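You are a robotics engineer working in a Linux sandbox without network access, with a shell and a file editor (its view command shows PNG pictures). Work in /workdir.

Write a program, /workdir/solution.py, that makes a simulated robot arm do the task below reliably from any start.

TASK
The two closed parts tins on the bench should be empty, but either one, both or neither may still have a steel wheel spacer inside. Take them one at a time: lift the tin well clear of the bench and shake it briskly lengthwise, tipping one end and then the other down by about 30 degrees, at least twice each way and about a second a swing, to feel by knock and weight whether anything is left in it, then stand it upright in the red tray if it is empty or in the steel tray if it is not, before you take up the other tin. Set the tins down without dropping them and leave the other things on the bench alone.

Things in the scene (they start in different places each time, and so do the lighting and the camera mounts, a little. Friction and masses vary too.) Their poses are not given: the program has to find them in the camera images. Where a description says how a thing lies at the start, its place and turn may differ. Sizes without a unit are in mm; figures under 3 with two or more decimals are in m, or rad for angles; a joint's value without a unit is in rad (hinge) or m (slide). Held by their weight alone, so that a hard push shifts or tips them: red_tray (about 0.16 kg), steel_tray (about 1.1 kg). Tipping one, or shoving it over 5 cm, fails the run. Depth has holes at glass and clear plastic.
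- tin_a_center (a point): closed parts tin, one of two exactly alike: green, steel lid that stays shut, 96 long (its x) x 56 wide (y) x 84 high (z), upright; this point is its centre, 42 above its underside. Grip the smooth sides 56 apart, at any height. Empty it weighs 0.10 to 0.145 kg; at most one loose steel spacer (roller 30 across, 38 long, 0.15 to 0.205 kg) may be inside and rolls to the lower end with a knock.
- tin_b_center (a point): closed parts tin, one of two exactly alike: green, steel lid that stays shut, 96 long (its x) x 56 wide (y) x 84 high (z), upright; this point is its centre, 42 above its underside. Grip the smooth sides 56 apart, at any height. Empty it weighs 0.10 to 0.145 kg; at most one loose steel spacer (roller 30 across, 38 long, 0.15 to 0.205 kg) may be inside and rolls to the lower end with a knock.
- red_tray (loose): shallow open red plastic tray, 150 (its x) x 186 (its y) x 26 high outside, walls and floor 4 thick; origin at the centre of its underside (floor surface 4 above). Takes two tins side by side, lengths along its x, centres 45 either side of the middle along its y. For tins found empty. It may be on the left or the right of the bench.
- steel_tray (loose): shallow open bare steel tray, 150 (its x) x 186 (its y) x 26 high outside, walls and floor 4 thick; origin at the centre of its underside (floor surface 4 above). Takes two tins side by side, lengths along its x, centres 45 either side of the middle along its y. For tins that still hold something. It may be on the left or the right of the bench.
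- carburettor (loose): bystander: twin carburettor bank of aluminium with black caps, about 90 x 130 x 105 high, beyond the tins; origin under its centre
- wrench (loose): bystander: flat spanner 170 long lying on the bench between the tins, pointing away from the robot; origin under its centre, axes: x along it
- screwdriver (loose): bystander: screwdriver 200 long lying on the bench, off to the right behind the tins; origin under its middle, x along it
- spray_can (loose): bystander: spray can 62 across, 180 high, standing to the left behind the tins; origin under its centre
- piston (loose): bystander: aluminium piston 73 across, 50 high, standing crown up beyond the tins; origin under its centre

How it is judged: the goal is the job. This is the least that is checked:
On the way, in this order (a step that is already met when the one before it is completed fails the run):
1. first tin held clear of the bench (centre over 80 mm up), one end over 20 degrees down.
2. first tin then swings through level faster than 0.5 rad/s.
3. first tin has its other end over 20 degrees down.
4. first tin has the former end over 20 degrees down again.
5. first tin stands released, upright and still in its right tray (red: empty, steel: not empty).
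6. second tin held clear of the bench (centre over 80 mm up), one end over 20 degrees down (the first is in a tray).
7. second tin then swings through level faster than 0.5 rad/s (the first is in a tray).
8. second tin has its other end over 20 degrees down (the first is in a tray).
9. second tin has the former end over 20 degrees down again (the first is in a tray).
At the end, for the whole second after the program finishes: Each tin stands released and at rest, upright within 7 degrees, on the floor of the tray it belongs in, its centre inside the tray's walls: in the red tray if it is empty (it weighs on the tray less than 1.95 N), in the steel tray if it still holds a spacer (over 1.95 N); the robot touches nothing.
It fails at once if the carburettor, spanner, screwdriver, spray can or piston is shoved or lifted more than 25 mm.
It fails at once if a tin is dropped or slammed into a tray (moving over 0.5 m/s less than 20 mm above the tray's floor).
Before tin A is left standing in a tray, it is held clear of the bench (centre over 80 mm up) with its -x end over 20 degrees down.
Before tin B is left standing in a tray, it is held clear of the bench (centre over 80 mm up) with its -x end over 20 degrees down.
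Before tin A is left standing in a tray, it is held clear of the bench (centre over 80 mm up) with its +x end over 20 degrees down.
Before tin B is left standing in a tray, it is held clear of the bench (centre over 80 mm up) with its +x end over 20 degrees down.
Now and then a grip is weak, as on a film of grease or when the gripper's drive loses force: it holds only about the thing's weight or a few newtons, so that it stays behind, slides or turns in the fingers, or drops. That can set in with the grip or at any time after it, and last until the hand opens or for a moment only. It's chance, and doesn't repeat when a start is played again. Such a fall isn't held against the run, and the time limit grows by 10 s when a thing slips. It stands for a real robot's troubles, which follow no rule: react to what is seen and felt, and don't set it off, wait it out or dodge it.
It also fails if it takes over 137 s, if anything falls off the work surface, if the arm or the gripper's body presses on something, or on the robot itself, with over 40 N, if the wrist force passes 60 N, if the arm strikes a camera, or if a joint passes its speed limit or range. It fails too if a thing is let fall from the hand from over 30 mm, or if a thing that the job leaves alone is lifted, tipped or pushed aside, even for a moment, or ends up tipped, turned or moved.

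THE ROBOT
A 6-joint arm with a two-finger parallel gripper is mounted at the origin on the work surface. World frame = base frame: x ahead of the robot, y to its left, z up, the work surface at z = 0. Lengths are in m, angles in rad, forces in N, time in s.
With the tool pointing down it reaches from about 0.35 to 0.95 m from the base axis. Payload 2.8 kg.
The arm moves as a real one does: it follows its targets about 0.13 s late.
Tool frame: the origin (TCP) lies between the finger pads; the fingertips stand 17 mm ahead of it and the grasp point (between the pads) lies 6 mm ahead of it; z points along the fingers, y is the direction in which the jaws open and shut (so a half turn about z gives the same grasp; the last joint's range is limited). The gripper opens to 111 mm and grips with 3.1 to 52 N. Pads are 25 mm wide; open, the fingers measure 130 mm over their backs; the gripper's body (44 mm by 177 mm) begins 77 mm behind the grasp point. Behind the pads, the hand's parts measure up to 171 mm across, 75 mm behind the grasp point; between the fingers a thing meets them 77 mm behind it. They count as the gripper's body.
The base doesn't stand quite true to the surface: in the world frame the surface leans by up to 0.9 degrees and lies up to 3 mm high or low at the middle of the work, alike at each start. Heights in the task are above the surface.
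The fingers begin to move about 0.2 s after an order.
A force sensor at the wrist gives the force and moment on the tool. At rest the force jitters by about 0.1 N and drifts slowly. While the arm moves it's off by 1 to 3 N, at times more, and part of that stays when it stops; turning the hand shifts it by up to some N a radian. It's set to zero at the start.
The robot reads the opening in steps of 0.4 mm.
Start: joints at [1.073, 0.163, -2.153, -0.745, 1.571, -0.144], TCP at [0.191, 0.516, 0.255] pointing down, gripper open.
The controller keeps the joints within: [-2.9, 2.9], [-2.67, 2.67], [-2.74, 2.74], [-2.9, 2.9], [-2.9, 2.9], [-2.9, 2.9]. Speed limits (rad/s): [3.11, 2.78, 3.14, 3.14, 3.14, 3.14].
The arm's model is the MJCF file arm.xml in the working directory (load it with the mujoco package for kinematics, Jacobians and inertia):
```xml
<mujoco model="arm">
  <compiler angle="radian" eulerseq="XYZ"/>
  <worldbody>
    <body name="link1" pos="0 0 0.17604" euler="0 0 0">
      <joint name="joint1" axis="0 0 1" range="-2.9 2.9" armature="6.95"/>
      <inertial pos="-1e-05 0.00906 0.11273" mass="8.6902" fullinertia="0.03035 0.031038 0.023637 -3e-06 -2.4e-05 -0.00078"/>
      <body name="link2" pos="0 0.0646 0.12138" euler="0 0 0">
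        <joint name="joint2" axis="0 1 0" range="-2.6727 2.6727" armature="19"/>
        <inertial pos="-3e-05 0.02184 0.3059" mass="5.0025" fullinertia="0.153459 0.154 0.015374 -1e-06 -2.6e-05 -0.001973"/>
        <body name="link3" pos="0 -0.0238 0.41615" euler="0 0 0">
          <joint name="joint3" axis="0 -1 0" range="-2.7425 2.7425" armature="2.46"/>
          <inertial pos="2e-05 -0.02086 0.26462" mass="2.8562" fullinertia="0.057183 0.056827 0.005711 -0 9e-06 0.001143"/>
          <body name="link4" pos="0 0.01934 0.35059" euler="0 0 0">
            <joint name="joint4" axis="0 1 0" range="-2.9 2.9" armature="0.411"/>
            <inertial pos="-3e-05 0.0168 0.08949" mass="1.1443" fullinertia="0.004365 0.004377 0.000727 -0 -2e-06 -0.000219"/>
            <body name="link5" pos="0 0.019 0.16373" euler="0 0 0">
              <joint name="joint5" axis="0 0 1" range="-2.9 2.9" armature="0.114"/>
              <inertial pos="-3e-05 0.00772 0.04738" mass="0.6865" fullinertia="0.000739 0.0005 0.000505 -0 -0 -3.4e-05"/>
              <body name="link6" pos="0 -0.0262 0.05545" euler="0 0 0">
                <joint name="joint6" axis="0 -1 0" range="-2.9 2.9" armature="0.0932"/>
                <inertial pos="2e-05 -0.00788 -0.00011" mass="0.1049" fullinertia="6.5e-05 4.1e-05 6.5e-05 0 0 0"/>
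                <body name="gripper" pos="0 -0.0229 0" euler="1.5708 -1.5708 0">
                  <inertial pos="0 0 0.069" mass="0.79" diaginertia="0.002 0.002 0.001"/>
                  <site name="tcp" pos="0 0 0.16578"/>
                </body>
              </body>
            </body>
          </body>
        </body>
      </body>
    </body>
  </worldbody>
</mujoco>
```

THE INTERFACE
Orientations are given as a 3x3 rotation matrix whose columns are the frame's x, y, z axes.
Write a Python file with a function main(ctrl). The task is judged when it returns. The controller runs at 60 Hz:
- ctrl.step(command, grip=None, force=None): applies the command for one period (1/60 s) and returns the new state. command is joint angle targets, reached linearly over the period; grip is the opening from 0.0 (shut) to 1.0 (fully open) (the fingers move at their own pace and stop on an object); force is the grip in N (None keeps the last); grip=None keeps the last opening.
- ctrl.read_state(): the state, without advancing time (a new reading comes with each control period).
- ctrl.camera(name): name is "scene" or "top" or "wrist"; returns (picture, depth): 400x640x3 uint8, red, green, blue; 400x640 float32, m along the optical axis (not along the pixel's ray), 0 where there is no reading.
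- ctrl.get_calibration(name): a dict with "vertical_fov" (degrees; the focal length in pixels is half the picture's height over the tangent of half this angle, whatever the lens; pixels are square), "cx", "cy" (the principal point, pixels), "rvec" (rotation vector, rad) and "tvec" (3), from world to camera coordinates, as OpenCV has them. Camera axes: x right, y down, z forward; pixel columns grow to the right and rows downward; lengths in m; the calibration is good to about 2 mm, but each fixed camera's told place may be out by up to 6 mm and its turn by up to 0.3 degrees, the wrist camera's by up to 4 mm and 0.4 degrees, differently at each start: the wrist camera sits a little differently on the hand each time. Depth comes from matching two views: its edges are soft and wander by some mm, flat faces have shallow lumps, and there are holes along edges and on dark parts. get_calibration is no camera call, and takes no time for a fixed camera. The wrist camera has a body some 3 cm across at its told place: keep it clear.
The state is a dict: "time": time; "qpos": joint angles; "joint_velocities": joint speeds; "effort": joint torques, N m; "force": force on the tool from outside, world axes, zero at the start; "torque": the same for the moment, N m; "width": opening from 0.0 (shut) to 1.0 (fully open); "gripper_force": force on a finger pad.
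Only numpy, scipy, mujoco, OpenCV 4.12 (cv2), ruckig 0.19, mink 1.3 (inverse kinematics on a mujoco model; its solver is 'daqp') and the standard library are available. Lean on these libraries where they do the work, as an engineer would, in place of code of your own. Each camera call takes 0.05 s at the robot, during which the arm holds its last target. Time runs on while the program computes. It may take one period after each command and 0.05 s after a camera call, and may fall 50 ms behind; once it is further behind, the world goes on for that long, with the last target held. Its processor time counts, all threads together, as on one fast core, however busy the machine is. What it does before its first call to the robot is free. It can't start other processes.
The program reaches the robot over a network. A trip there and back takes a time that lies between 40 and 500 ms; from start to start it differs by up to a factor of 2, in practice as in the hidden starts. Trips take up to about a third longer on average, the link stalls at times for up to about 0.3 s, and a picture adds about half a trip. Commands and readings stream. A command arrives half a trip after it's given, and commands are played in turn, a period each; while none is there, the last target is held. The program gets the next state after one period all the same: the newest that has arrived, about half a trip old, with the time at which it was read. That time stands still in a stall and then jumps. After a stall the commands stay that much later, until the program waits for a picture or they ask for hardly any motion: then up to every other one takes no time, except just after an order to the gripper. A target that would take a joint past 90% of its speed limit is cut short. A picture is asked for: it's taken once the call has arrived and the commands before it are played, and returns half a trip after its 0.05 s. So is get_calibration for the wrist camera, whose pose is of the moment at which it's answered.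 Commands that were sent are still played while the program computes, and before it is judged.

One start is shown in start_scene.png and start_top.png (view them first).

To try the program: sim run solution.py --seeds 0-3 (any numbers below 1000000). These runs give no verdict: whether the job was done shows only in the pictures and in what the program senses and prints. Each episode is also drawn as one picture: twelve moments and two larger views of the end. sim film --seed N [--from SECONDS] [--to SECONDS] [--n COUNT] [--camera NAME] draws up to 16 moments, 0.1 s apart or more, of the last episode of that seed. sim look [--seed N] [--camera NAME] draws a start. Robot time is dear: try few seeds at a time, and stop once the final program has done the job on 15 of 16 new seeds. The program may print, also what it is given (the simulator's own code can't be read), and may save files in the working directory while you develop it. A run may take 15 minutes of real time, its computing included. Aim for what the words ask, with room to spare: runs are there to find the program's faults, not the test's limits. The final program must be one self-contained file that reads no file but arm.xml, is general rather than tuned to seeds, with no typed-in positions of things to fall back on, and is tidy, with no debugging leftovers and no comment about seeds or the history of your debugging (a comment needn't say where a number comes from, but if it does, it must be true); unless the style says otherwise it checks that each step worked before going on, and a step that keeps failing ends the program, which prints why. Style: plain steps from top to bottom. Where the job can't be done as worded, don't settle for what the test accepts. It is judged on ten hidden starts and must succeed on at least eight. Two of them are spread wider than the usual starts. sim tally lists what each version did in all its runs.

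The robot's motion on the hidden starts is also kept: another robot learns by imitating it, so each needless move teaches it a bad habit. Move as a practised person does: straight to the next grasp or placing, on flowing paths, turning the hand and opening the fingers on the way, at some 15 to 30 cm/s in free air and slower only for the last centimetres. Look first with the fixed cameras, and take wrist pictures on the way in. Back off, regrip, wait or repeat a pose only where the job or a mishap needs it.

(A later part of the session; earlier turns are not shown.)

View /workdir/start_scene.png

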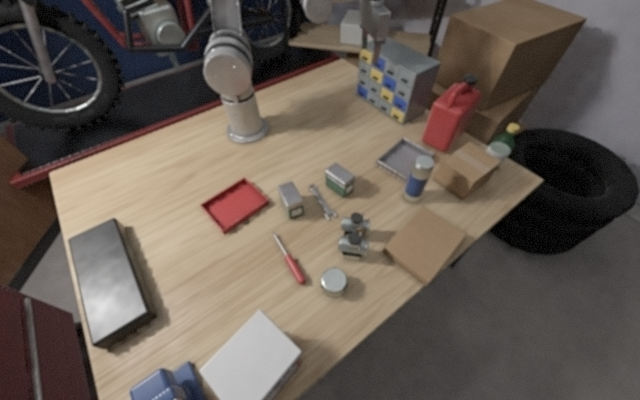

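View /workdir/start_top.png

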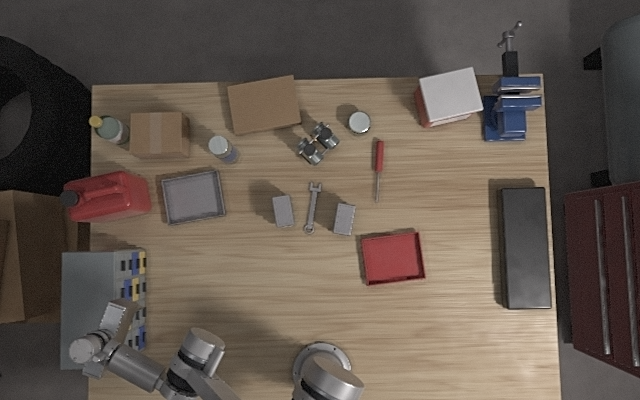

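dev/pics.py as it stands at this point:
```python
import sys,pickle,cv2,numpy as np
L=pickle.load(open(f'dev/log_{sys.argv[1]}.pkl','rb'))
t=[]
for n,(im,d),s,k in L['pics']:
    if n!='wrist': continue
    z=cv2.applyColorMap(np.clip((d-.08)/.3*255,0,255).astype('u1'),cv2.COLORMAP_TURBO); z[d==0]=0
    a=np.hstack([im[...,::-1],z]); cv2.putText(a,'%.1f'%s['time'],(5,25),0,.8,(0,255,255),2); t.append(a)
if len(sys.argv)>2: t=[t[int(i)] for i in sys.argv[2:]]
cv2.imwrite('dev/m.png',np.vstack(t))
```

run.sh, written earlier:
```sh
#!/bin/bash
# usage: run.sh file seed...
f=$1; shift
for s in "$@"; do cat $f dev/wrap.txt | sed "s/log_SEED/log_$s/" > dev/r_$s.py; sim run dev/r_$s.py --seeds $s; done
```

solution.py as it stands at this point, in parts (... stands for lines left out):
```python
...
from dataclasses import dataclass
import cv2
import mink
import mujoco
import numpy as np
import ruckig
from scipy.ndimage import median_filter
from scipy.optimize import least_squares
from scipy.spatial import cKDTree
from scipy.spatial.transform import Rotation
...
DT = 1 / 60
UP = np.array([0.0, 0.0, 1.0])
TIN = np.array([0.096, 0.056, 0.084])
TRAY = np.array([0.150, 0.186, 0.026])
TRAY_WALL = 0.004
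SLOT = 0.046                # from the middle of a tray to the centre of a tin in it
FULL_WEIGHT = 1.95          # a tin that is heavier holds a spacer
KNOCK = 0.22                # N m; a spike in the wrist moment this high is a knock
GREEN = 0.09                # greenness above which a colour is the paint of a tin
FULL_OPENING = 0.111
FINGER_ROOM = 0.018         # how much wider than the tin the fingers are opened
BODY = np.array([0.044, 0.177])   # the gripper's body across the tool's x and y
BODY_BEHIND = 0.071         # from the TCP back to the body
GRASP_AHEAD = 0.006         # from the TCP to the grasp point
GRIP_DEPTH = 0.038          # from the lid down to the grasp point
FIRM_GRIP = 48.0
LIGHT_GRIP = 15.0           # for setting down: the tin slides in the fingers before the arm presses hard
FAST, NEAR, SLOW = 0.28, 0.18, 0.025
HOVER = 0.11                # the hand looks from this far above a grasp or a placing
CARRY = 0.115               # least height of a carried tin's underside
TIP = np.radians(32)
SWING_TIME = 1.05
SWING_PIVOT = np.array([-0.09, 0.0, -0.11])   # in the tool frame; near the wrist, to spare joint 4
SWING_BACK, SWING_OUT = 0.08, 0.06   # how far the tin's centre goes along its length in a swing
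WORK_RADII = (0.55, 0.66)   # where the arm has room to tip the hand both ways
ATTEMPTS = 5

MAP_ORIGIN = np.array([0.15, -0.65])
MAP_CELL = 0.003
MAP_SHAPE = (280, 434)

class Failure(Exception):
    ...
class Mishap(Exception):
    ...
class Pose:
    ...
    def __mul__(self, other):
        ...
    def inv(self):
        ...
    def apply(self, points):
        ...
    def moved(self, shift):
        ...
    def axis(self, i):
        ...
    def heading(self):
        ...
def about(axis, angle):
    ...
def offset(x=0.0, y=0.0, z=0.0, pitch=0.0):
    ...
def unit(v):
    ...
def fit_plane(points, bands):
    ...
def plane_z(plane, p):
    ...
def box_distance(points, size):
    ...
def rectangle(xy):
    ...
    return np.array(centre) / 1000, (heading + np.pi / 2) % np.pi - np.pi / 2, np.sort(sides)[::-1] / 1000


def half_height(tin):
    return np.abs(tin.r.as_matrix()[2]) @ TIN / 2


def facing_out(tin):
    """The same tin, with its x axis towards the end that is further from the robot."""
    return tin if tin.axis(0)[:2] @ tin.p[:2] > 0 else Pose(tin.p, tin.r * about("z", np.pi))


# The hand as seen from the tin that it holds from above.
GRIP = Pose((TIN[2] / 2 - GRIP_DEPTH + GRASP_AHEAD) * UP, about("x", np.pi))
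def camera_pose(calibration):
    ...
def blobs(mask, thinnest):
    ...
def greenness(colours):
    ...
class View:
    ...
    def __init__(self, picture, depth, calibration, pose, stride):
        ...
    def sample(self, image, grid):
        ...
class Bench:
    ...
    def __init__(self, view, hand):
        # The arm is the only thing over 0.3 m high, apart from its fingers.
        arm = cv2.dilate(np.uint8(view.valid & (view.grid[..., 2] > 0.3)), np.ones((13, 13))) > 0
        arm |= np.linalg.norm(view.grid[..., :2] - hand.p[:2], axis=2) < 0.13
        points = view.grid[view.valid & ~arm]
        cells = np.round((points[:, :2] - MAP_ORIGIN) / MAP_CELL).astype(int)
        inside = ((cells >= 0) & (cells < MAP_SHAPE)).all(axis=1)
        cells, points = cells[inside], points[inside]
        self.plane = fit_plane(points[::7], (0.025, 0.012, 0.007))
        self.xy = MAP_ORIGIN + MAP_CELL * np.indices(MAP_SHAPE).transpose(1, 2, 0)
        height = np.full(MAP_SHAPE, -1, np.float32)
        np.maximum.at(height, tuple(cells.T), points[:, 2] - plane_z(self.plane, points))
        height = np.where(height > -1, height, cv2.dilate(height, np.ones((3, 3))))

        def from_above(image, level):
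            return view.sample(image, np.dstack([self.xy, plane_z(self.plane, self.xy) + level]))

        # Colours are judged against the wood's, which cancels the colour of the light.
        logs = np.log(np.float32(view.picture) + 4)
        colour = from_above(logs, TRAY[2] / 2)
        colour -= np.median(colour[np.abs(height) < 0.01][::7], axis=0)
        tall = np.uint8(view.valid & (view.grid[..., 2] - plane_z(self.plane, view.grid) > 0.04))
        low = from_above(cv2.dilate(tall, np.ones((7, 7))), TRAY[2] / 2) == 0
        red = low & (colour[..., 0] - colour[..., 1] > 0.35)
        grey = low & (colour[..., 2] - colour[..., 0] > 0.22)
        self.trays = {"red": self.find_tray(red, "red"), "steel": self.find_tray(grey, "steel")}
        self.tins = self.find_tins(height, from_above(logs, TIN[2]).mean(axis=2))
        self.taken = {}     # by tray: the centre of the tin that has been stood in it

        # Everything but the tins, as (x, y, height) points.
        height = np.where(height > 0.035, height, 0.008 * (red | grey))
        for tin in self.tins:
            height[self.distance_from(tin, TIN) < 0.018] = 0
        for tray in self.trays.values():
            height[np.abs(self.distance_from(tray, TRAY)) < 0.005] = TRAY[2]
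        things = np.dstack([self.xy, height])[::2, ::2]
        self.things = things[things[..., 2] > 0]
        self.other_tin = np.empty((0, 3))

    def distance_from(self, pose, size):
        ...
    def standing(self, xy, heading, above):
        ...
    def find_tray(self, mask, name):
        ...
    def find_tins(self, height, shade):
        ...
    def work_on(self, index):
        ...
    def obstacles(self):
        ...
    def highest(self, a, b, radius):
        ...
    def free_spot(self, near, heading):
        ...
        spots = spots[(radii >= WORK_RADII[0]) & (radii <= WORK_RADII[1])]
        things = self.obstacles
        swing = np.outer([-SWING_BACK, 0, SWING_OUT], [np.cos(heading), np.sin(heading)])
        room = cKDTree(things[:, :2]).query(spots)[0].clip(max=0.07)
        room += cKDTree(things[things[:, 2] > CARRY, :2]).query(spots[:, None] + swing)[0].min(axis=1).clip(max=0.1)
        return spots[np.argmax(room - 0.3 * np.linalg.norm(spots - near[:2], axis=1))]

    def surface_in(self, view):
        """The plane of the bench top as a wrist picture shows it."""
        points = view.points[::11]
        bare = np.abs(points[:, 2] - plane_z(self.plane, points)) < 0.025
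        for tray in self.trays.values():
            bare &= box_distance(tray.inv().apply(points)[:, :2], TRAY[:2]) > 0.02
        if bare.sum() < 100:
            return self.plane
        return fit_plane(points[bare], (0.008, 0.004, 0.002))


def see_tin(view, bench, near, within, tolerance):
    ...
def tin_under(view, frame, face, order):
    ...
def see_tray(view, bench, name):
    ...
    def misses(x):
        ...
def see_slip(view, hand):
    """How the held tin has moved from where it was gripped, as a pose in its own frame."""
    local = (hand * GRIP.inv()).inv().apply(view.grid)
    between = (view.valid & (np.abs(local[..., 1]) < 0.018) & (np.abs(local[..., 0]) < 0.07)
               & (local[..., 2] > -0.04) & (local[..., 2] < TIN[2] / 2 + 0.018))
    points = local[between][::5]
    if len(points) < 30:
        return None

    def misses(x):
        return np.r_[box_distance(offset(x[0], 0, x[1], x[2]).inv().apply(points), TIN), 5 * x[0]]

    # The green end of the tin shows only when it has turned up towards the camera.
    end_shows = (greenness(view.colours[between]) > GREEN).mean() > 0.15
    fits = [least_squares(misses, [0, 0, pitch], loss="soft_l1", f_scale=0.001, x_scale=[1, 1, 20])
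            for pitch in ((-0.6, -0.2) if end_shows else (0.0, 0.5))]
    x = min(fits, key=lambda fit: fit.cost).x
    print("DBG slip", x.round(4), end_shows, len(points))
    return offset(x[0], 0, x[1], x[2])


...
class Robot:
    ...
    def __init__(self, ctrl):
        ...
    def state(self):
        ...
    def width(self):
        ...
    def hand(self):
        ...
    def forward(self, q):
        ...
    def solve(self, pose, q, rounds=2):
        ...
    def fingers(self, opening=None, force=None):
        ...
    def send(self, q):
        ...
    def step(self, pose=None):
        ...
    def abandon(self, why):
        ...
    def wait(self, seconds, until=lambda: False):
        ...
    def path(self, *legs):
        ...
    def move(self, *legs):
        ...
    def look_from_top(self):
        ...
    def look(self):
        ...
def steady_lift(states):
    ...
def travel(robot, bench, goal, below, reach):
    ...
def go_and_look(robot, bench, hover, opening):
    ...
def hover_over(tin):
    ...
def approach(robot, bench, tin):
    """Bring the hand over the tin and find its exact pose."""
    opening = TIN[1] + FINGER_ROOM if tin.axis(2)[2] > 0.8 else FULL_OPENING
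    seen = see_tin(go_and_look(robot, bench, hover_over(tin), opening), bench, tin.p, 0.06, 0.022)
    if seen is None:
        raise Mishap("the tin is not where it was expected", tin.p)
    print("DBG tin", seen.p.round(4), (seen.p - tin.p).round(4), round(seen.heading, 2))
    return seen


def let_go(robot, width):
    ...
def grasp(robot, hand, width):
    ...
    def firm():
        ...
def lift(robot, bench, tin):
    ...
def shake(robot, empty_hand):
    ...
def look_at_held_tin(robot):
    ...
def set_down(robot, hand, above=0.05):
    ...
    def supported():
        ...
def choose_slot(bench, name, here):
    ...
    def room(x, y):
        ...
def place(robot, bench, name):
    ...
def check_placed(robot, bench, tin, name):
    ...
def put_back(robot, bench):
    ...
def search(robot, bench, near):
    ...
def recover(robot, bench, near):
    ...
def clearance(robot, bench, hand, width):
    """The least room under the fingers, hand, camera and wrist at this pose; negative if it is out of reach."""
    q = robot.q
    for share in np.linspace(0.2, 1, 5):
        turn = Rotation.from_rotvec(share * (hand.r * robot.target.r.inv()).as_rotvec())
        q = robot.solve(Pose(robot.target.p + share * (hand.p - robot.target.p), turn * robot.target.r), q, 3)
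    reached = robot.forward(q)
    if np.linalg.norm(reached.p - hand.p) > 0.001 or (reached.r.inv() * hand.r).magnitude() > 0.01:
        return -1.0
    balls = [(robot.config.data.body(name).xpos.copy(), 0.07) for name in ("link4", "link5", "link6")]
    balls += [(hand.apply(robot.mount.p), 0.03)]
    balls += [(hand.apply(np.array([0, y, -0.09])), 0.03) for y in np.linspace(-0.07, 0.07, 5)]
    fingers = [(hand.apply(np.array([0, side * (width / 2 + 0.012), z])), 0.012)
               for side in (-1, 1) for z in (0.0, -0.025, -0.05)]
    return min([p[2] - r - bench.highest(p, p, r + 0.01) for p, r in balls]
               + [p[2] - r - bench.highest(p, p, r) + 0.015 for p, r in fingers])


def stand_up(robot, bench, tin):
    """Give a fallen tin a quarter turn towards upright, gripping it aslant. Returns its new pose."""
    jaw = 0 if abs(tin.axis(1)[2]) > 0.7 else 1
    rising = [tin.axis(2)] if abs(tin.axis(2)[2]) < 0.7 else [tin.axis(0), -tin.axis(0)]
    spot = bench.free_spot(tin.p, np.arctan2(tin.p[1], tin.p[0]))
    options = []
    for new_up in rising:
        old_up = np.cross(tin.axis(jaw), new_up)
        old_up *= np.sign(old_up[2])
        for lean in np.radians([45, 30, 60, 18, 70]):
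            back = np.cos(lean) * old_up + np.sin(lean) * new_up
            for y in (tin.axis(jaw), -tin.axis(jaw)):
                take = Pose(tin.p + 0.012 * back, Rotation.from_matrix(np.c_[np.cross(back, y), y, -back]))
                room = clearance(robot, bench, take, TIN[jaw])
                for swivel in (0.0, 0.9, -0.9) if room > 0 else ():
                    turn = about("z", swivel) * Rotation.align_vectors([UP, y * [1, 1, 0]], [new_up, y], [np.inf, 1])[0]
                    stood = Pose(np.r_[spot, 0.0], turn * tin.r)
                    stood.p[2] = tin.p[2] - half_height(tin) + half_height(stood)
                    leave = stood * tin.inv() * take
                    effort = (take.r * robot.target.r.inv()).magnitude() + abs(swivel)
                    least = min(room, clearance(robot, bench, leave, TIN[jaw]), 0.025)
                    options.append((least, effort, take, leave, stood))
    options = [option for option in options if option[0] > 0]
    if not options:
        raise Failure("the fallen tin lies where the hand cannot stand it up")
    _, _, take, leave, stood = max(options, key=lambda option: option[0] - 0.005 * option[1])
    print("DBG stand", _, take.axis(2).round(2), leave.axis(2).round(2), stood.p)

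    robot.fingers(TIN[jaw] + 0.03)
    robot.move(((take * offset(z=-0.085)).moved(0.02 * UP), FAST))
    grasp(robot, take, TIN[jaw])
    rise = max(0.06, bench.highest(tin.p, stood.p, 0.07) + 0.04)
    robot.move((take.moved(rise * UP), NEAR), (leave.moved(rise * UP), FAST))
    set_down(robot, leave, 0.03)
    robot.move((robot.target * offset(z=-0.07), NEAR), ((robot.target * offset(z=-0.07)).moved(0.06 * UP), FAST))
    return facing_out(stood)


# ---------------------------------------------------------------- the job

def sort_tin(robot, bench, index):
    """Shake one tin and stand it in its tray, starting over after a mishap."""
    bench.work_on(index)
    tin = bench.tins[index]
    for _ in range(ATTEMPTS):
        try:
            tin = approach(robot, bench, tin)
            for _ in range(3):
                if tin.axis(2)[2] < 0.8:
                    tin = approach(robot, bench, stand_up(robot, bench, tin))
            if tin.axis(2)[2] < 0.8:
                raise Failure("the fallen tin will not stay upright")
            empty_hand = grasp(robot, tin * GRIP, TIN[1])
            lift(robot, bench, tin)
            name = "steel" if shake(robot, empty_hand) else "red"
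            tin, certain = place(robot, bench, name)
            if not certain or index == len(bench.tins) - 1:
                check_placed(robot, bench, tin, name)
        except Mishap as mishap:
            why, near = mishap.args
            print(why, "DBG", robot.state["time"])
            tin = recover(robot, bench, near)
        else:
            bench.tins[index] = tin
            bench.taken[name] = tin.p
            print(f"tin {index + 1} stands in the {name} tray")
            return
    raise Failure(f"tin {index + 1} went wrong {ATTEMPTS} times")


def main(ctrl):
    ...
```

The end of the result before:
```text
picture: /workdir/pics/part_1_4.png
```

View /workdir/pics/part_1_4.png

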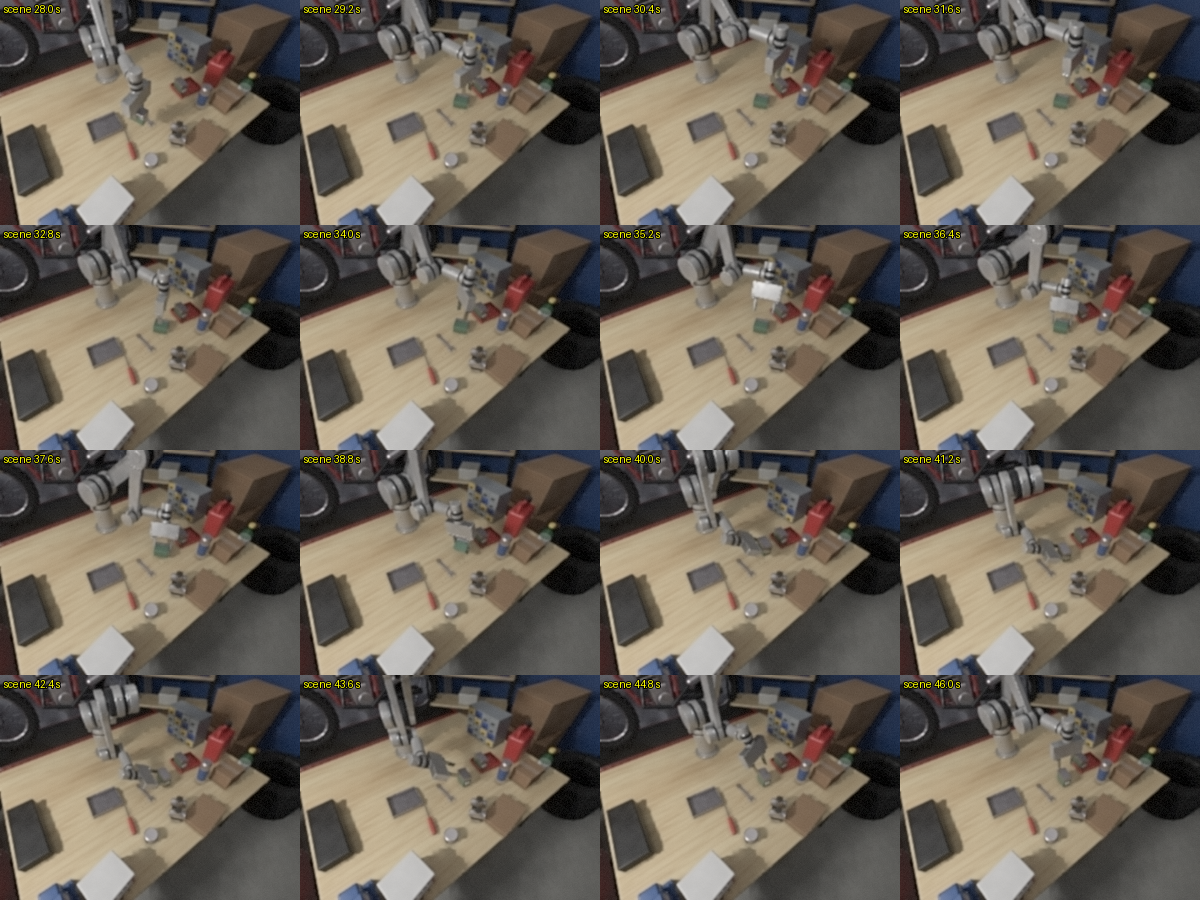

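```bash
cd /workdir; python - <<'E'
s=open('solution.py').read()
def rep(a,b):
    global s
    assert s.count(a)==1,(s.count(a),a); s=s.replace(a,b)
rep("WORK_RADII = (0.55, 0.66)","WORK_RADII = (0.55, 0.62)")
a=s.index("def stand_up"); b=s.index("# ---------------------------------------------------------------- the job")
s=s[:a]+'''def grasps(tin, back, jaws):
    """The two hand poses that come at a tin from the direction `back` and shut along `jaws`."""
    centre = tin.p + max(0.012, np.abs(back @ tin.r.as_matrix()) @ TIN / 2 - 0.045) * back
    return [Pose(centre, Rotation.from_matrix(np.c_[np.cross(back, y), y, -back])) for y in (jaws, -jaws)]


def quarter_turns(tin):
    """Ways to turn a fallen tin towards upright by gripping it aslant, as (hand, width, turn of the tin)."""
    jaw = 0 if abs(tin.axis(1)[2]) > 0.7 else 1
    jaws = tin.axis(jaw)
    for new_up in [tin.axis(2)] if abs(tin.axis(2)[2]) < 0.7 else [tin.axis(0), -tin.axis(0)]:
        old_up = np.cross(jaws, new_up)
        old_up *= np.sign(old_up[2])
        turn = Rotation.align_vectors([UP, jaws * [1, 1, 0]], [new_up, jaws], [np.inf, 1])[0]
        for lean in np.radians([45, 30, 60, 18, 70]):
            for hand in grasps(tin, np.cos(lean) * old_up + np.sin(lean) * new_up, jaws):
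                for swivel in (0.0, 0.9, -0.9):
                    yield hand, TIN[jaw], about("z", swivel) * turn


def shifts(tin):
    """Ways to move a hemmed-in tin as it lies, turned to suit the next grasp, as (hand, width, turn of the tin)."""
    upper = np.argmax(np.abs(tin.r.as_matrix()[2]))
    up = tin.axis(upper) * np.sign(tin.axis(upper)[2])
    radial = tin.axis(1 if upper == 0 else 0)
    swivel = np.arctan2(tin.p[1], tin.p[0]) - np.arctan2(radial[1], radial[0]) + (np.pi / 2) * (tin.axis(2)[2] < -0.7)
    turn = about("z", (swivel + np.pi / 2) % np.pi - np.pi / 2) * Rotation.align_vectors(UP, up)[0]
    for jaw in {0, 1, 2} - {upper}:
        for hand in grasps(tin, up, tin.axis(jaw)):
            for along in (0.0, 0.018, -0.018):
                yield hand * offset(along), TIN[jaw], turn


def roomiest(robot, bench, tin, ways):
    """Of the ways to rearrange a tin, the best that has room both to take it and to leave it; None if none has."""
    spot = bench.free_spot(tin.p, np.arctan2(tin.p[1], tin.p[0]))
    best, best_score = None, -np.inf
    for take, width, turn in ways:
        moved = Pose(np.r_[spot, 0.0], turn * tin.r)
        moved.p[2] = tin.p[2] - half_height(tin) + half_height(moved)
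        leave = moved * tin.inv() * take
        effort = 0.005 * ((take.r * robot.target.r.inv()).magnitude() + turn.magnitude())
        room = 0.025
        for hand in (take, leave):
            if room > 0 and room - effort > best_score:
                room = min(room, clearance(robot, bench, hand, width))
        if room > 0 and room - effort > best_score:
            best, best_score = (take, width, leave, moved), room - effort
    return best


def rearrange(robot, bench, tin):
    """Bring a fallen or hemmed-in tin one step nearer to standing free. Returns its new pose."""
    way = None if is_upright(tin) else roomiest(robot, bench, tin, quarter_turns(tin))
    way = way or roomiest(robot, bench, tin, shifts(tin))
    if way is None:
        raise Failure("the dropped tin lies where the hand cannot get at it")
    take, width, leave, moved = way
    print("DBG stand", take.axis(2).round(2), leave.axis(2).round(2), moved.p, width)
    robot.fingers(width + FINGER_ROOM)
    robot.move(((take * offset(z=-0.085)).moved(0.02 * UP), FAST))
    grasp(robot, take, width)
    rise = max(0.06, bench.highest(tin.p, moved.p, 0.07) + 0.04)
    robot.move((take.moved(rise * UP), NEAR), (leave.moved(rise * UP), FAST))
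    set_down(robot, leave, 0.03)
    clear = robot.target * offset(z=-0.07)
    robot.move((clear, NEAR), (clear.moved(0.06 * UP), FAST))
    return facing_out(moved)


def make_ready(robot, bench, tin):
    """See to it that the tin stands upright with room for the fingers. Returns its pose."""
    for _ in range(5):
        if is_upright(tin) and clearance(robot, bench, tin * GRIP, TIN[1]) > 0:
            return tin
        tin = approach(robot, bench, rearrange(robot, bench, tin))
    raise Failure("the dropped tin cannot be stood up")


'''+s[b:]
rep('''            for _ in range(3):
                if tin.axis(2)[2] < 0.8:
                    tin = approach(robot, bench, stand_up(robot, bench, tin))
            if tin.axis(2)[2] < 0.8:
                raise Failure("the fallen tin will not stay upright")
''','''            if attempt > 0 or not is_upright(tin):
                tin = make_ready(robot, bench, tin)
''')
rep("for _ in range(ATTEMPTS)","for attempt in range(ATTEMPTS)")
rep("if tin.axis(2)[2] > 0.8 else FULL","if is_upright(tin) else FULL")
rep("def facing_out(",'''def is_upright(tin):
    """Lid uppermost, though it may lean on something."""
    return tin.axis(2)[2] > 0.8


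def facing_out(''')
open('solution.py','w').write(s)
E
drop(){ (cat solution.py; sed "s/ARGS/$2/" dev/drop.txt) > dev/i.py; dev/run.sh dev/i.py $1 | grep -v 'DBG cam\|1 run\|DBG red\|DBG steel\|DBG tray\|DBG slot\|DBG \['; }; drop 2 "(2,315)"; drop 34 "(1,300)"; drop 12 "(1,480)"; drop 5 "(1,240)"
```

```text
seed 2: stopped at 36.07 s: the force at the wrist passed 60 N (36.07 s, 0.23 s of it while the program computed)
  peaks (forces smoothed over 0.04 s; joint_speed as a share of its limit): {'wrist_N': 61.99, 'joint_speed': 0.81}
  printed:
    DBG face [0.0954 0.0538] 0.0005 2 1.0 -0.01404047
    DBG tin [0.5617 0.1    0.0425] [-0.0083 -0.     -0.0065] -0.06
    DBG lift [0.    0.    0.006] 0.115
    weight 1.51 N, sharpest knock 0.12 N m: empty
    DBG slip [0.0002 0.0006 0.0001] False 1324
    DBG touch True 0 [-0.0012 -0.0003  0.0002] 10.904050836736829
    tin 1 stands in the red tray
    DBG face [0.0951 0.0537] 0.0006 2 1.0 -0.011495113
    DBG tin [ 0.5629 -0.1009  0.0444] [-0.0119 -0.0018 -0.0071] 0.36
    DBG lift [0.    0.    0.007] 0.115
    INJECT
    the grip has gone weak DBG 27.6
    the tin has slipped out of the fingers
    DBG face [0.0825 0.0548] 0.0119 2 0.5 0.092401266
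    DBG face [0.0825 0.0548] -0.0001 0 0.5 0.092401266
    DBG face [0.0829 0.0531] 0.0119 2 1.1 0.025377274
    DBG face [0.0829 0.0531] -0.0001 0 1.1 0.025377274
    DBG tin [ 0.6884 -0.0704  0.0519] [ 0.0022 -0.002   0.0005] -1.21
    DBG stand [-0.42 -0.27 -0.87] [ 0.09  0.86 -0.5 ] [ 0.60841338 -0.0703863   0.04591813] 0.056
seed 2 drawn, picture: /workdir/pics/film_26_2.png
seed 34: ran (47.62 s, 0.19 s of it while the program computed)
  peaks (forces smoothed over 0.04 s; joint_speed as a share of its limit): {'wrist_N': 29.42, 'joint_speed': 0.8}
  printed:
    DBG face [0.0954 0.0552] 0.0008 2 1.0 -0.0078125
    DBG tin [0.6645 0.0838 0.0436] [-0.0069  0.0059  0.003 ] 0.15
    DBG lift [-0.06   0.    -0.004] 0.115
    INJECT
    the grip has gone weak DBG 12.075
    the tin has slipped out of the fingers
    DBG face [0.0948 0.0533] 0.0009 2 1.0 -0.008064747
    DBG face [0.0946 0.0537] 0.0009 2 1.0 -0.007999897
    DBG tin [0.6307 0.0954 0.0436] [ 0.0005  0.0041 -0.0006] 0.06
    DBG lift [-0.02   0.    -0.004] 0.115
    weight 3.18 N, sharpest knock 1.58 N m: not empty
    DBG slip [ 0.0025  0.0025 -0.0052] False 1392
    DBG touch True 0 [-0.0016 -0.0003  0.0014] 0.8706269446367969
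    tin 1 stands in the steel tray
    DBG face [0.0952 0.0542] 0.0009 2 1.0 -0.008298874
    DBG tin [ 0.5274 -0.1016  0.045 ] [-0.0034  0.0088  0.0033] 0.28
    DBG lift [ 0.02   0.    -0.003] 0.16128724629261446
    weight 2.81 N, sharpest knock 3.62 N m: not empty
    DBG slip [-0.0005  0.0013  0.0044] False 1326
    DBG touch True 0 [-0.0005  0.0007  0.0028] 15.23311364678868
    DBG face [0.094 0.055] 0.0049 2 0.9 -0.008621216
    DBG placed [-0.0002 -0.0461  0.0489]
    tin 2 stands in the steel tray
seed 34 drawn, picture: /workdir/pics/film_27_34.png
seed 12: ran (54.31 s, 0.17 s of it while the program computed)
  peaks (forces smoothed over 0.04 s; joint_speed as a share of its limit): {'wrist_N': 13.91, 'joint_speed': 0.79}
  printed:
    DBG face [0.0944 0.0544] 0.0008 2 0.8 0.007575512
    DBG tin [0.6678 0.1523 0.0455] [ 0.0002 -0.0067  0.0085] 0.02
    DBG lift [-0.07   0.    -0.009] 0.115
    weight 3.29 N, sharpest knock 1.29 N m: not empty
    INJECT
    DBG slip [ 0.     -0.003   0.4244] False 181
    the tin has shifted in the fingers DBG 15.1417
    the tin has slipped out of the fingers
    DBG face [0.0927 0.054 ] 0.0049 2 1.2 0.0079369545
    DBG face [0.0938 0.0537] 0.0048 2 0.8 0.008023262
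    DBG tin [0.3441 0.3611 0.0421] [-0.0013 -0.002  -0.0025] -0.37
    DBG lift [ 0.16  -0.01  -0.009] 0.115
    weight 3.27 N, sharpest knock 3.08 N m: not empty
    DBG slip [ 0.0027  0.0026 -0.0062] False 1333
    DBG touch True 0 [-0.0009 -0.0005  0.0006] 17.063370156729707
    tin 1 stands in the steel tray
    DBG face [0.0949 0.0542] 0.0009 2 0.5 0.008547306
    DBG tin [ 0.4208 -0.1246  0.0461] [ 0.0064 -0.0021  0.0089] -0.01
    DBG lift [ 0.11  -0.02  -0.007] 0.115
    weight 3.30 N, sharpest knock 2.43 N m: not empty
    DBG slip [0.     0.0003 0.0022] False 1264
    DBG touch True 0 [0.0003 0.0004 0.    ] 0.9391977447391135
    DBG face [0.0938 0.0561] 0.0049 2 0.8 0.007519245
    DBG placed [0.0006 0.0479 0.0464]
    tin 2 stands in the steel tray
seed 12 drawn, picture: /workdir/pics/film_28_12.png
seed 5: ran (48.9 s, 0.21 s of it while the program computed)
  peaks (forces smoothed over 0.04 s; joint_speed as a share of its limit): {'wrist_N': 13.05, 'joint_speed': 0.83}
  printed:
    DBG face [0.0945 0.0545] 0.0009 2 1.0 -0.03473091
    DBG tin [0.6226 0.1041 0.0412] [ 0.0018 -0.0006  0.0077] -0.07
    DBG lift [-0.01  -0.01  -0.008] 0.12573651373386383
    INJECT
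    the grip has gone weak DBG 10.1833
    the tin has slipped out of the fingers
    DBG face [0.0939 0.0531] 0.0009 2 0.6 -0.034620762
    DBG face [0.0944 0.0548] 0.0009 2 0.9 -0.034389496
    DBG tin [0.5191 0.1103 0.0399] [0.0002 0.0033 0.0006] 0.08
    DBG lift [ 0.02   0.    -0.007] 0.115
    weight 1.15 N, sharpest knock 0.11 N m: empty
    DBG slip [ 0.0014  0.0019 -0.0003] False 1186
    DBG touch True 0 [-0.0003 -0.0022  0.0007] 8.554775611943711
    tin 1 stands in the red tray
    DBG face [0.0947 0.055 ] 0.0009 2 0.9 -0.03473091
    DBG tin [ 0.6192 -0.0754  0.0436] [0.0042 0.0046 0.0078] -0.09
    DBG lift [-0.01   0.    -0.008] 0.12073753178119659
    weight 1.26 N, sharpest knock 0.09 N m: empty
    DBG slip [-0.0011  0.0001  0.0032] False 1126
    DBG touch True 0 [ 0.0011 -0.0011  0.0015] 13.313152726002372
    DBG face [0.0955 0.0549] 0.005 2 0.8 -0.034155846
    DBG placed [ 0.0004 -0.0461  0.048 ]
    tin 2 stands in the red tray
seed 5 drawn, picture: /workdir/pics/film_29_5.png
```

```bash
cd /workdir; python - <<'E'
import pickle,numpy as np
L=pickle.load(open('dev/log_2.pkl','rb')); print(len(L['steps']))
for s in L['steps'][-50::3]: print(s[3]['force'].round(1),s[3]['torque'].round(2),round(s[3]['width']*111,1),s[1])
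E
python dev/pics.py 2 -1; sim film --seed 2 --from 34.9 --to 36.1 --n 8 --camera wrist
```

View /workdir/pics/film_26_2.png

View /workdir/dev/m.png

```text
1885
[-0.4 -0.3 -0.7] [ 0.17 -0.3  -0.  ] 74.1 None
[ 0.  -0.3 -0.6] [ 0.19 -0.3   0.01] 74.1 None
[-0.  -0.1 -1. ] [ 0.2  -0.32 -0.01] 74.1 None
[ 0.4 -0.2 -0.1] [ 0.18 -0.28 -0.  ] 74.1 None
[ 0.3 -0.6  0.7] [ 0.16 -0.27  0.01] 74.1 None
[ 0.1 -0.2 -0.1] [ 0.19 -0.29 -0.  ] 74.1 None
[-0.2 -0.1 -0.1] [ 0.19 -0.27 -0.01] 74.1 None
[-0.7  0.3  0.9] [ 0.19 -0.26 -0.01] 74.1 None
[-0.4  0.   1. ] [ 0.16 -0.28  0.02] 74.1 None
[-0.8  0.7  0.8] [ 0.17 -0.27  0.  ] 74.1 None
[-1.5  0.4  0.3] [ 0.17 -0.26 -0.01] 74.1 None
[-0.1  1.  -0.7] [ 0.19 -0.29 -0.  ] 74.1 None
[0.3 1.  0.2] [ 0.2  -0.28 -0.  ] 74.1 None
[ 0.1  0.  -0.9] [ 0.19 -0.3  -0.  ] 74.1 None
[ 1.1 -0.6  0.5] [ 0.19 -0.3   0.02] 74.1 None
[ 1.4 -0.9  0.9] [ 0.19 -0.3   0.01] 74.1 None
[0.6 0.6 0.3] [ 0.19 -0.28  0.  ] 74.1 None
picture: /workdir/pics/part_2_2.png
```

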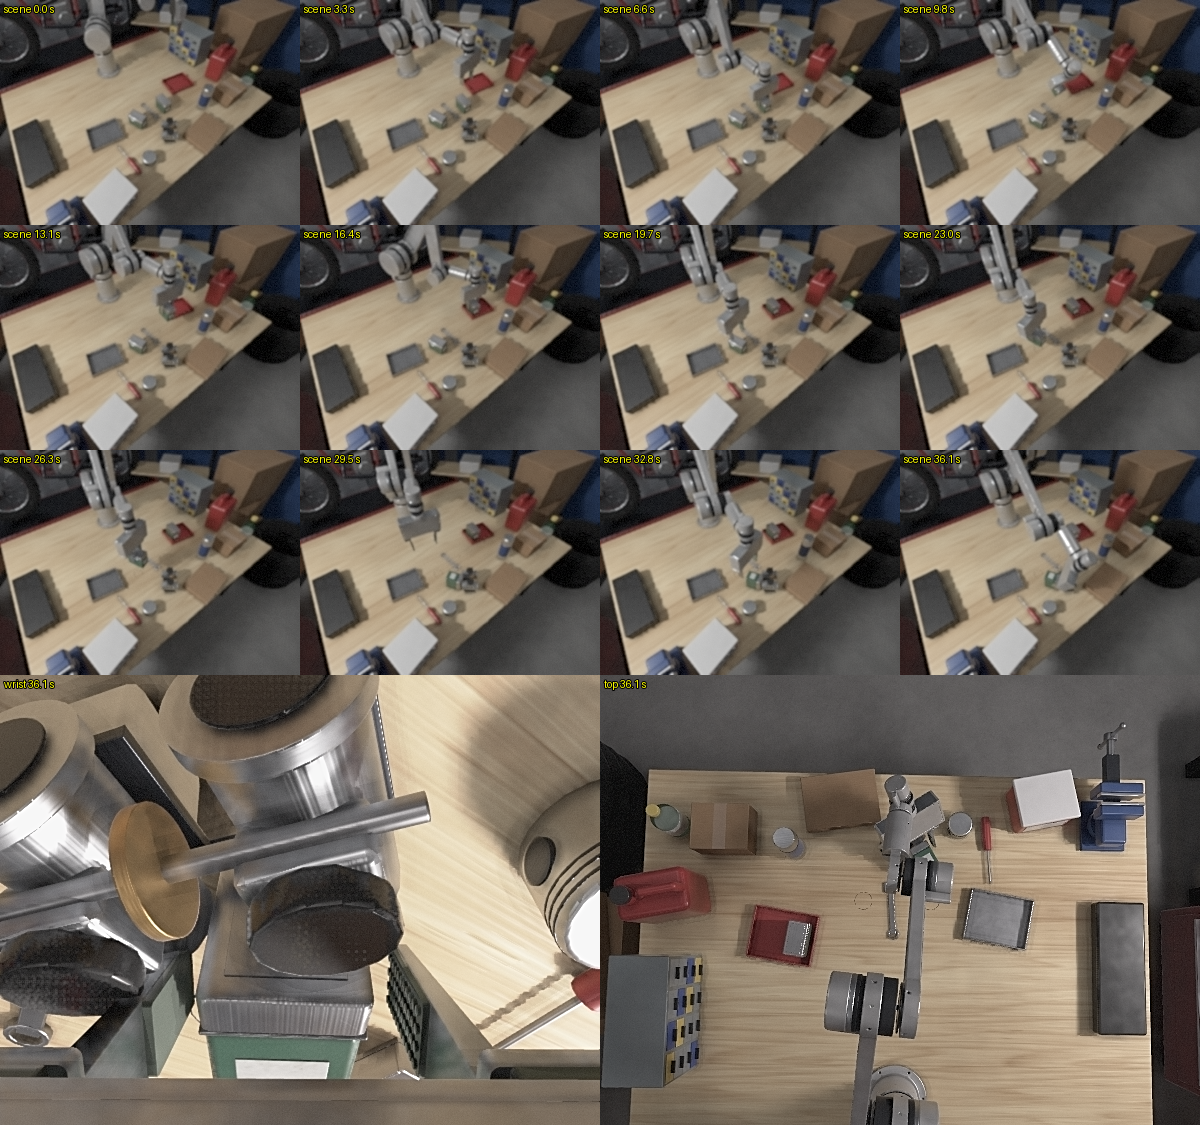

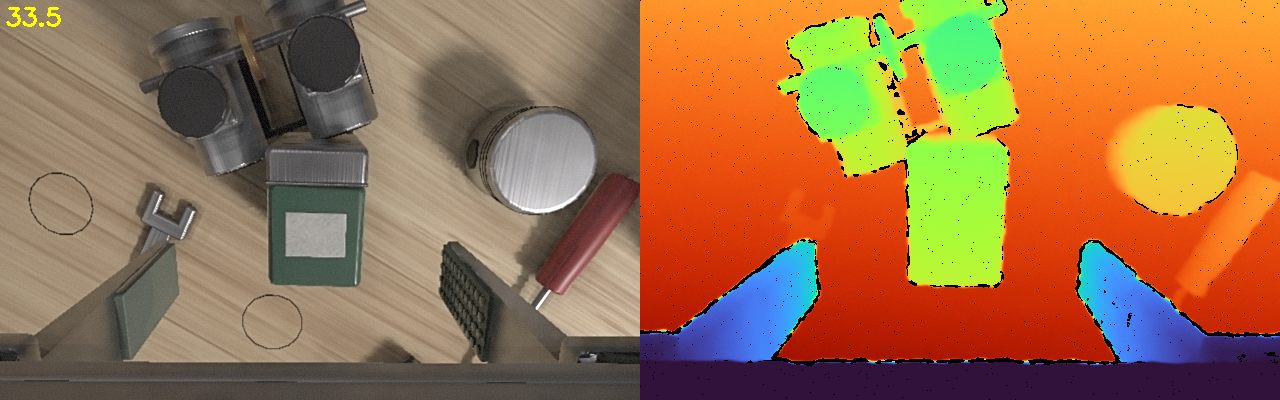

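```bash
cd /workdir; python - <<'E'
s=open('solution.py').read()
def rep(a,b):
    global s
    assert s.count(a)==1,(s.count(a),a); s=s.replace(a,b)
rep('''        self.other_tin = np.empty((0, 3))
''','''        self.other_tin = np.empty((0, 3))
        self.close_up = np.empty((0, 3))    # what the wrist camera last saw round the tin
''')
rep('''    def surface_in(self, view):''','''    def note_surroundings(self, view, hand, tin):
        """Keep the points of a wrist picture that belong to neither bench, hand nor tin, nor to a blurred edge."""
        z = np.float32(view.grid[..., 2])
        sharp = cv2.morphologyEx(z, cv2.MORPH_GRADIENT, np.ones((3, 3))) < 0.008
        points = view.grid[view.valid & sharp & (z - plane_z(self.surface_in(view), view.grid) > 0.012)]
        self.close_up = points[(hand.inv().apply(points)[:, 2] > 0.035)
                               & (box_distance(tin.inv().apply(points), TIN) > 0.006)][::3]

    def surface_in(self, view):''')
rep('''    seen = see_tin(go_and_look(robot, bench, hover_over(tin), opening), bench, tin.p, 0.06, 0.022)
    if seen is None:
        raise Mishap("the tin is not where it was expected", tin.p)
''','''    view = go_and_look(robot, bench, hover_over(tin), opening)
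    seen = see_tin(view, bench, tin.p, 0.06, 0.022)
    if seen is None:
        raise Mishap("the tin is not where it was expected", tin.p)
    bench.note_surroundings(view, robot.hand, seen)
''')
a=s.index("    fingers = [(hand"); b=s.index("def grasps")
s=s[:a]+'''    # The fingers work in narrow gaps, which only the wrist camera sees well enough.
    x, y, z = hand.inv().apply(bench.close_up).T
    flare = 0.02 * (-z / 0.05).clip(0, 1) ** 2
    if ((np.abs(x) < 0.017) & (np.abs(y) < (width + FINGER_ROOM) / 2 + 0.014 + flare) & (z < 0.021)).sum() > 3:
        return -1.0
    return min(p[2] - radius - bench.highest(p, p, radius + 0.015) for p, radius in balls)


'''+s[b:]
rep("The least room under the fingers, hand, camera and wrist at this pose; negative if it is out of reach.","The least room under the hand, camera and wrist; negative also if out of reach or the fingers are blocked.")
rep("if len(points) < 30:","if len(points) < 300:")
open('solution.py','w').write(s)
E
drop(){ (cat solution.py; sed "s/ARGS/$2/" dev/drop.txt) > dev/i.py; dev/run.sh dev/i.py $1 | grep -v 'DBG cam\|1 run\|DBG red\|DBG steel\|DBG tray\|DBG slot\|DBG \[\|DBG face\|DBG lift'; }; drop 2 "(2,315)"; drop 6 "(2,315)"; drop 47 "(1,440)"
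```

```text
seed 2: ran (73.25 s, 0.44 s of it while the program computed)
  peaks (forces smoothed over 0.04 s; joint_speed as a share of its limit): {'wrist_N': 13.86, 'joint_speed': 0.81}
  printed:
    DBG tin [0.5617 0.1001 0.0425] [-0.0083  0.0001 -0.0065] -0.08
    weight 1.40 N, sharpest knock 0.14 N m: empty
    DBG slip [ 0.0004  0.0009 -0.0022] False 1330
    DBG touch True 0 [-0.0013 -0.0002  0.0002] 12.830701433995703
    tin 1 stands in the red tray
    DBG tin [ 0.5634 -0.1007  0.0449] [-0.0114 -0.0016 -0.0066] 0.35
    INJECT
    the grip has gone weak DBG 27.75
    the tin has slipped out of the fingers
    DBG tin [ 0.6926 -0.0813  0.0518] [0.0025 0.0009 0.0032] 0.93
    DBG stand [-0. -0. -1.] [-0. -0. -1.] [ 0.61263016 -0.08129586  0.05176752] 0.056
    DBG touch True 3 [-0.0002  0.0001 -0.0031] 8.844061469976534
    DBG tin [ 0.6118 -0.0818  0.0487] [-0.0009 -0.0005 -0.003 ] 2.36
    DBG stand [ 0.1   0.86 -0.5 ] [-0.05 -0.5  -0.87] [ 0.61177309 -0.0817651   0.04272756] 0.056
    DBG touch True 0 [ 0.0003 -0.0002  0.0001] 1.680482780243738
    DBG tin [ 0.6104 -0.079   0.0449] [-0.0014  0.0028  0.0021] -1.68
    weight 3.54 N, sharpest knock 2.83 N m: not empty
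    DBG slip [-0.0021  0.0004 -0.005 ] False 1288
    DBG touch True 1 [-0.0009  0.0005 -0.0017] 3.5368354428281683
    DBG placed [-0.0024  0.047   0.0437]
    tin 2 stands in the steel tray
seed 2 drawn, picture: /workdir/pics/film_30_2.png
seed 6: ran (50.08 s, 0.18 s of it while the program computed)
  peaks (forces smoothed over 0.04 s; joint_speed as a share of its limit): {'wrist_N': 21.55, 'joint_speed': 0.77}
  printed:
    DBG tin [0.6049 0.0591 0.0465] [-0.0027  0.004   0.0024] 0.22
    weight 3.38 N, sharpest knock 0.89 N m: not empty
    DBG slip [0.0001 0.0012 0.0026] False 1319
    DBG touch True 0 [ 0.0006 -0.0008  0.0003] 11.527109246769186
    tin 1 stands in the steel tray
    DBG tin [ 0.599  -0.0891  0.0487] [0.0039 0.0043 0.0025] 0.02
    INJECT
    the tin has slipped out of the fingers DBG 29.3333
    DBG tin [ 0.6373 -0.0443  0.0493] [0.0039 0.004  0.0014] -0.77
    weight 0.92 N, sharpest knock 0.13 N m: empty
    DBG slip [ 0.0005  0.0002 -0.0047] False 1320
    DBG touch True 0 [-0.0022  0.0014  0.0026] 1.596017794800094
    DBG placed [-0.0002 -0.0442  0.0472]
    tin 2 stands in the red tray
seed 6 drawn, picture: /workdir/pics/film_31_6.png
seed 47: ran (50.37 s, 0.17 s of it while the program computed)
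  peaks (forces smoothed over 0.04 s; joint_speed as a share of its limit): {'wrist_N': 24.84, 'joint_speed': 0.81}
  printed:
    DBG tin [0.4413 0.0273 0.0388] [ 0.0003 -0.0037 -0.0045] -0.07
    weight 2.91 N, sharpest knock 3.51 N m: not empty
    INJECT
    the grip has gone weak DBG 13.8083
    the tin has slipped out of the fingers
    DBG tin [0.5214 0.0505 0.0386] [-0.0061  0.0019 -0.0021] -0.34
    weight 3.00 N, sharpest knock 2.69 N m: not empty
    DBG slip [ 0.0022  0.0026 -0.0015] False 1218
    DBG touch True 0 [-0.0019  0.0027  0.0034] 11.961273442138927
    tin 1 stands in the steel tray
    DBG tin [ 0.4815 -0.0741  0.0408] [-0.0043 -0.0061 -0.0041] 0.16
    weight 1.67 N, sharpest knock 0.13 N m: empty
    DBG slip [-0.0007  0.0008  0.0088] False 1149
    DBG touch True 1 [ 0.0003 -0.0002 -0.0011] 10.129766678917203
    DBG placed [0.0002 0.0449 0.0453]
    tin 2 stands in the red tray
seed 47 drawn, picture: /workdir/pics/film_32_47.png
```

```bash
cd /workdir; python -c "
import cv2,numpy as np
o=[]
for i in range(1,55):
    im=cv2.imread(f'pics/look_{i}.png')[110:330,100:500]; l=np.log(im[...,::-1].astype('f4')+4); l-=np.median(l.reshape(-1,3),0)
    m=np.zeros_like(im); g=l[...,2]-l[...,0]; m[g>.14]=(110,60,0); m[g>.22]=(200,200,200); m[g>.32]=255; r=l[...,0]-l[...,1]; m[r>.25]=(0,120,120); m[r>.35]=(0,0,255); o.append(cv2.resize(m,None,fx=.75,fy=.75,interpolation=0))
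cv2.imwrite('dev/m.png',np.vstack([np.hstack(o[i:i+6]) for i in range(0,54,6)]))"
```

View /workdir/dev/m.png

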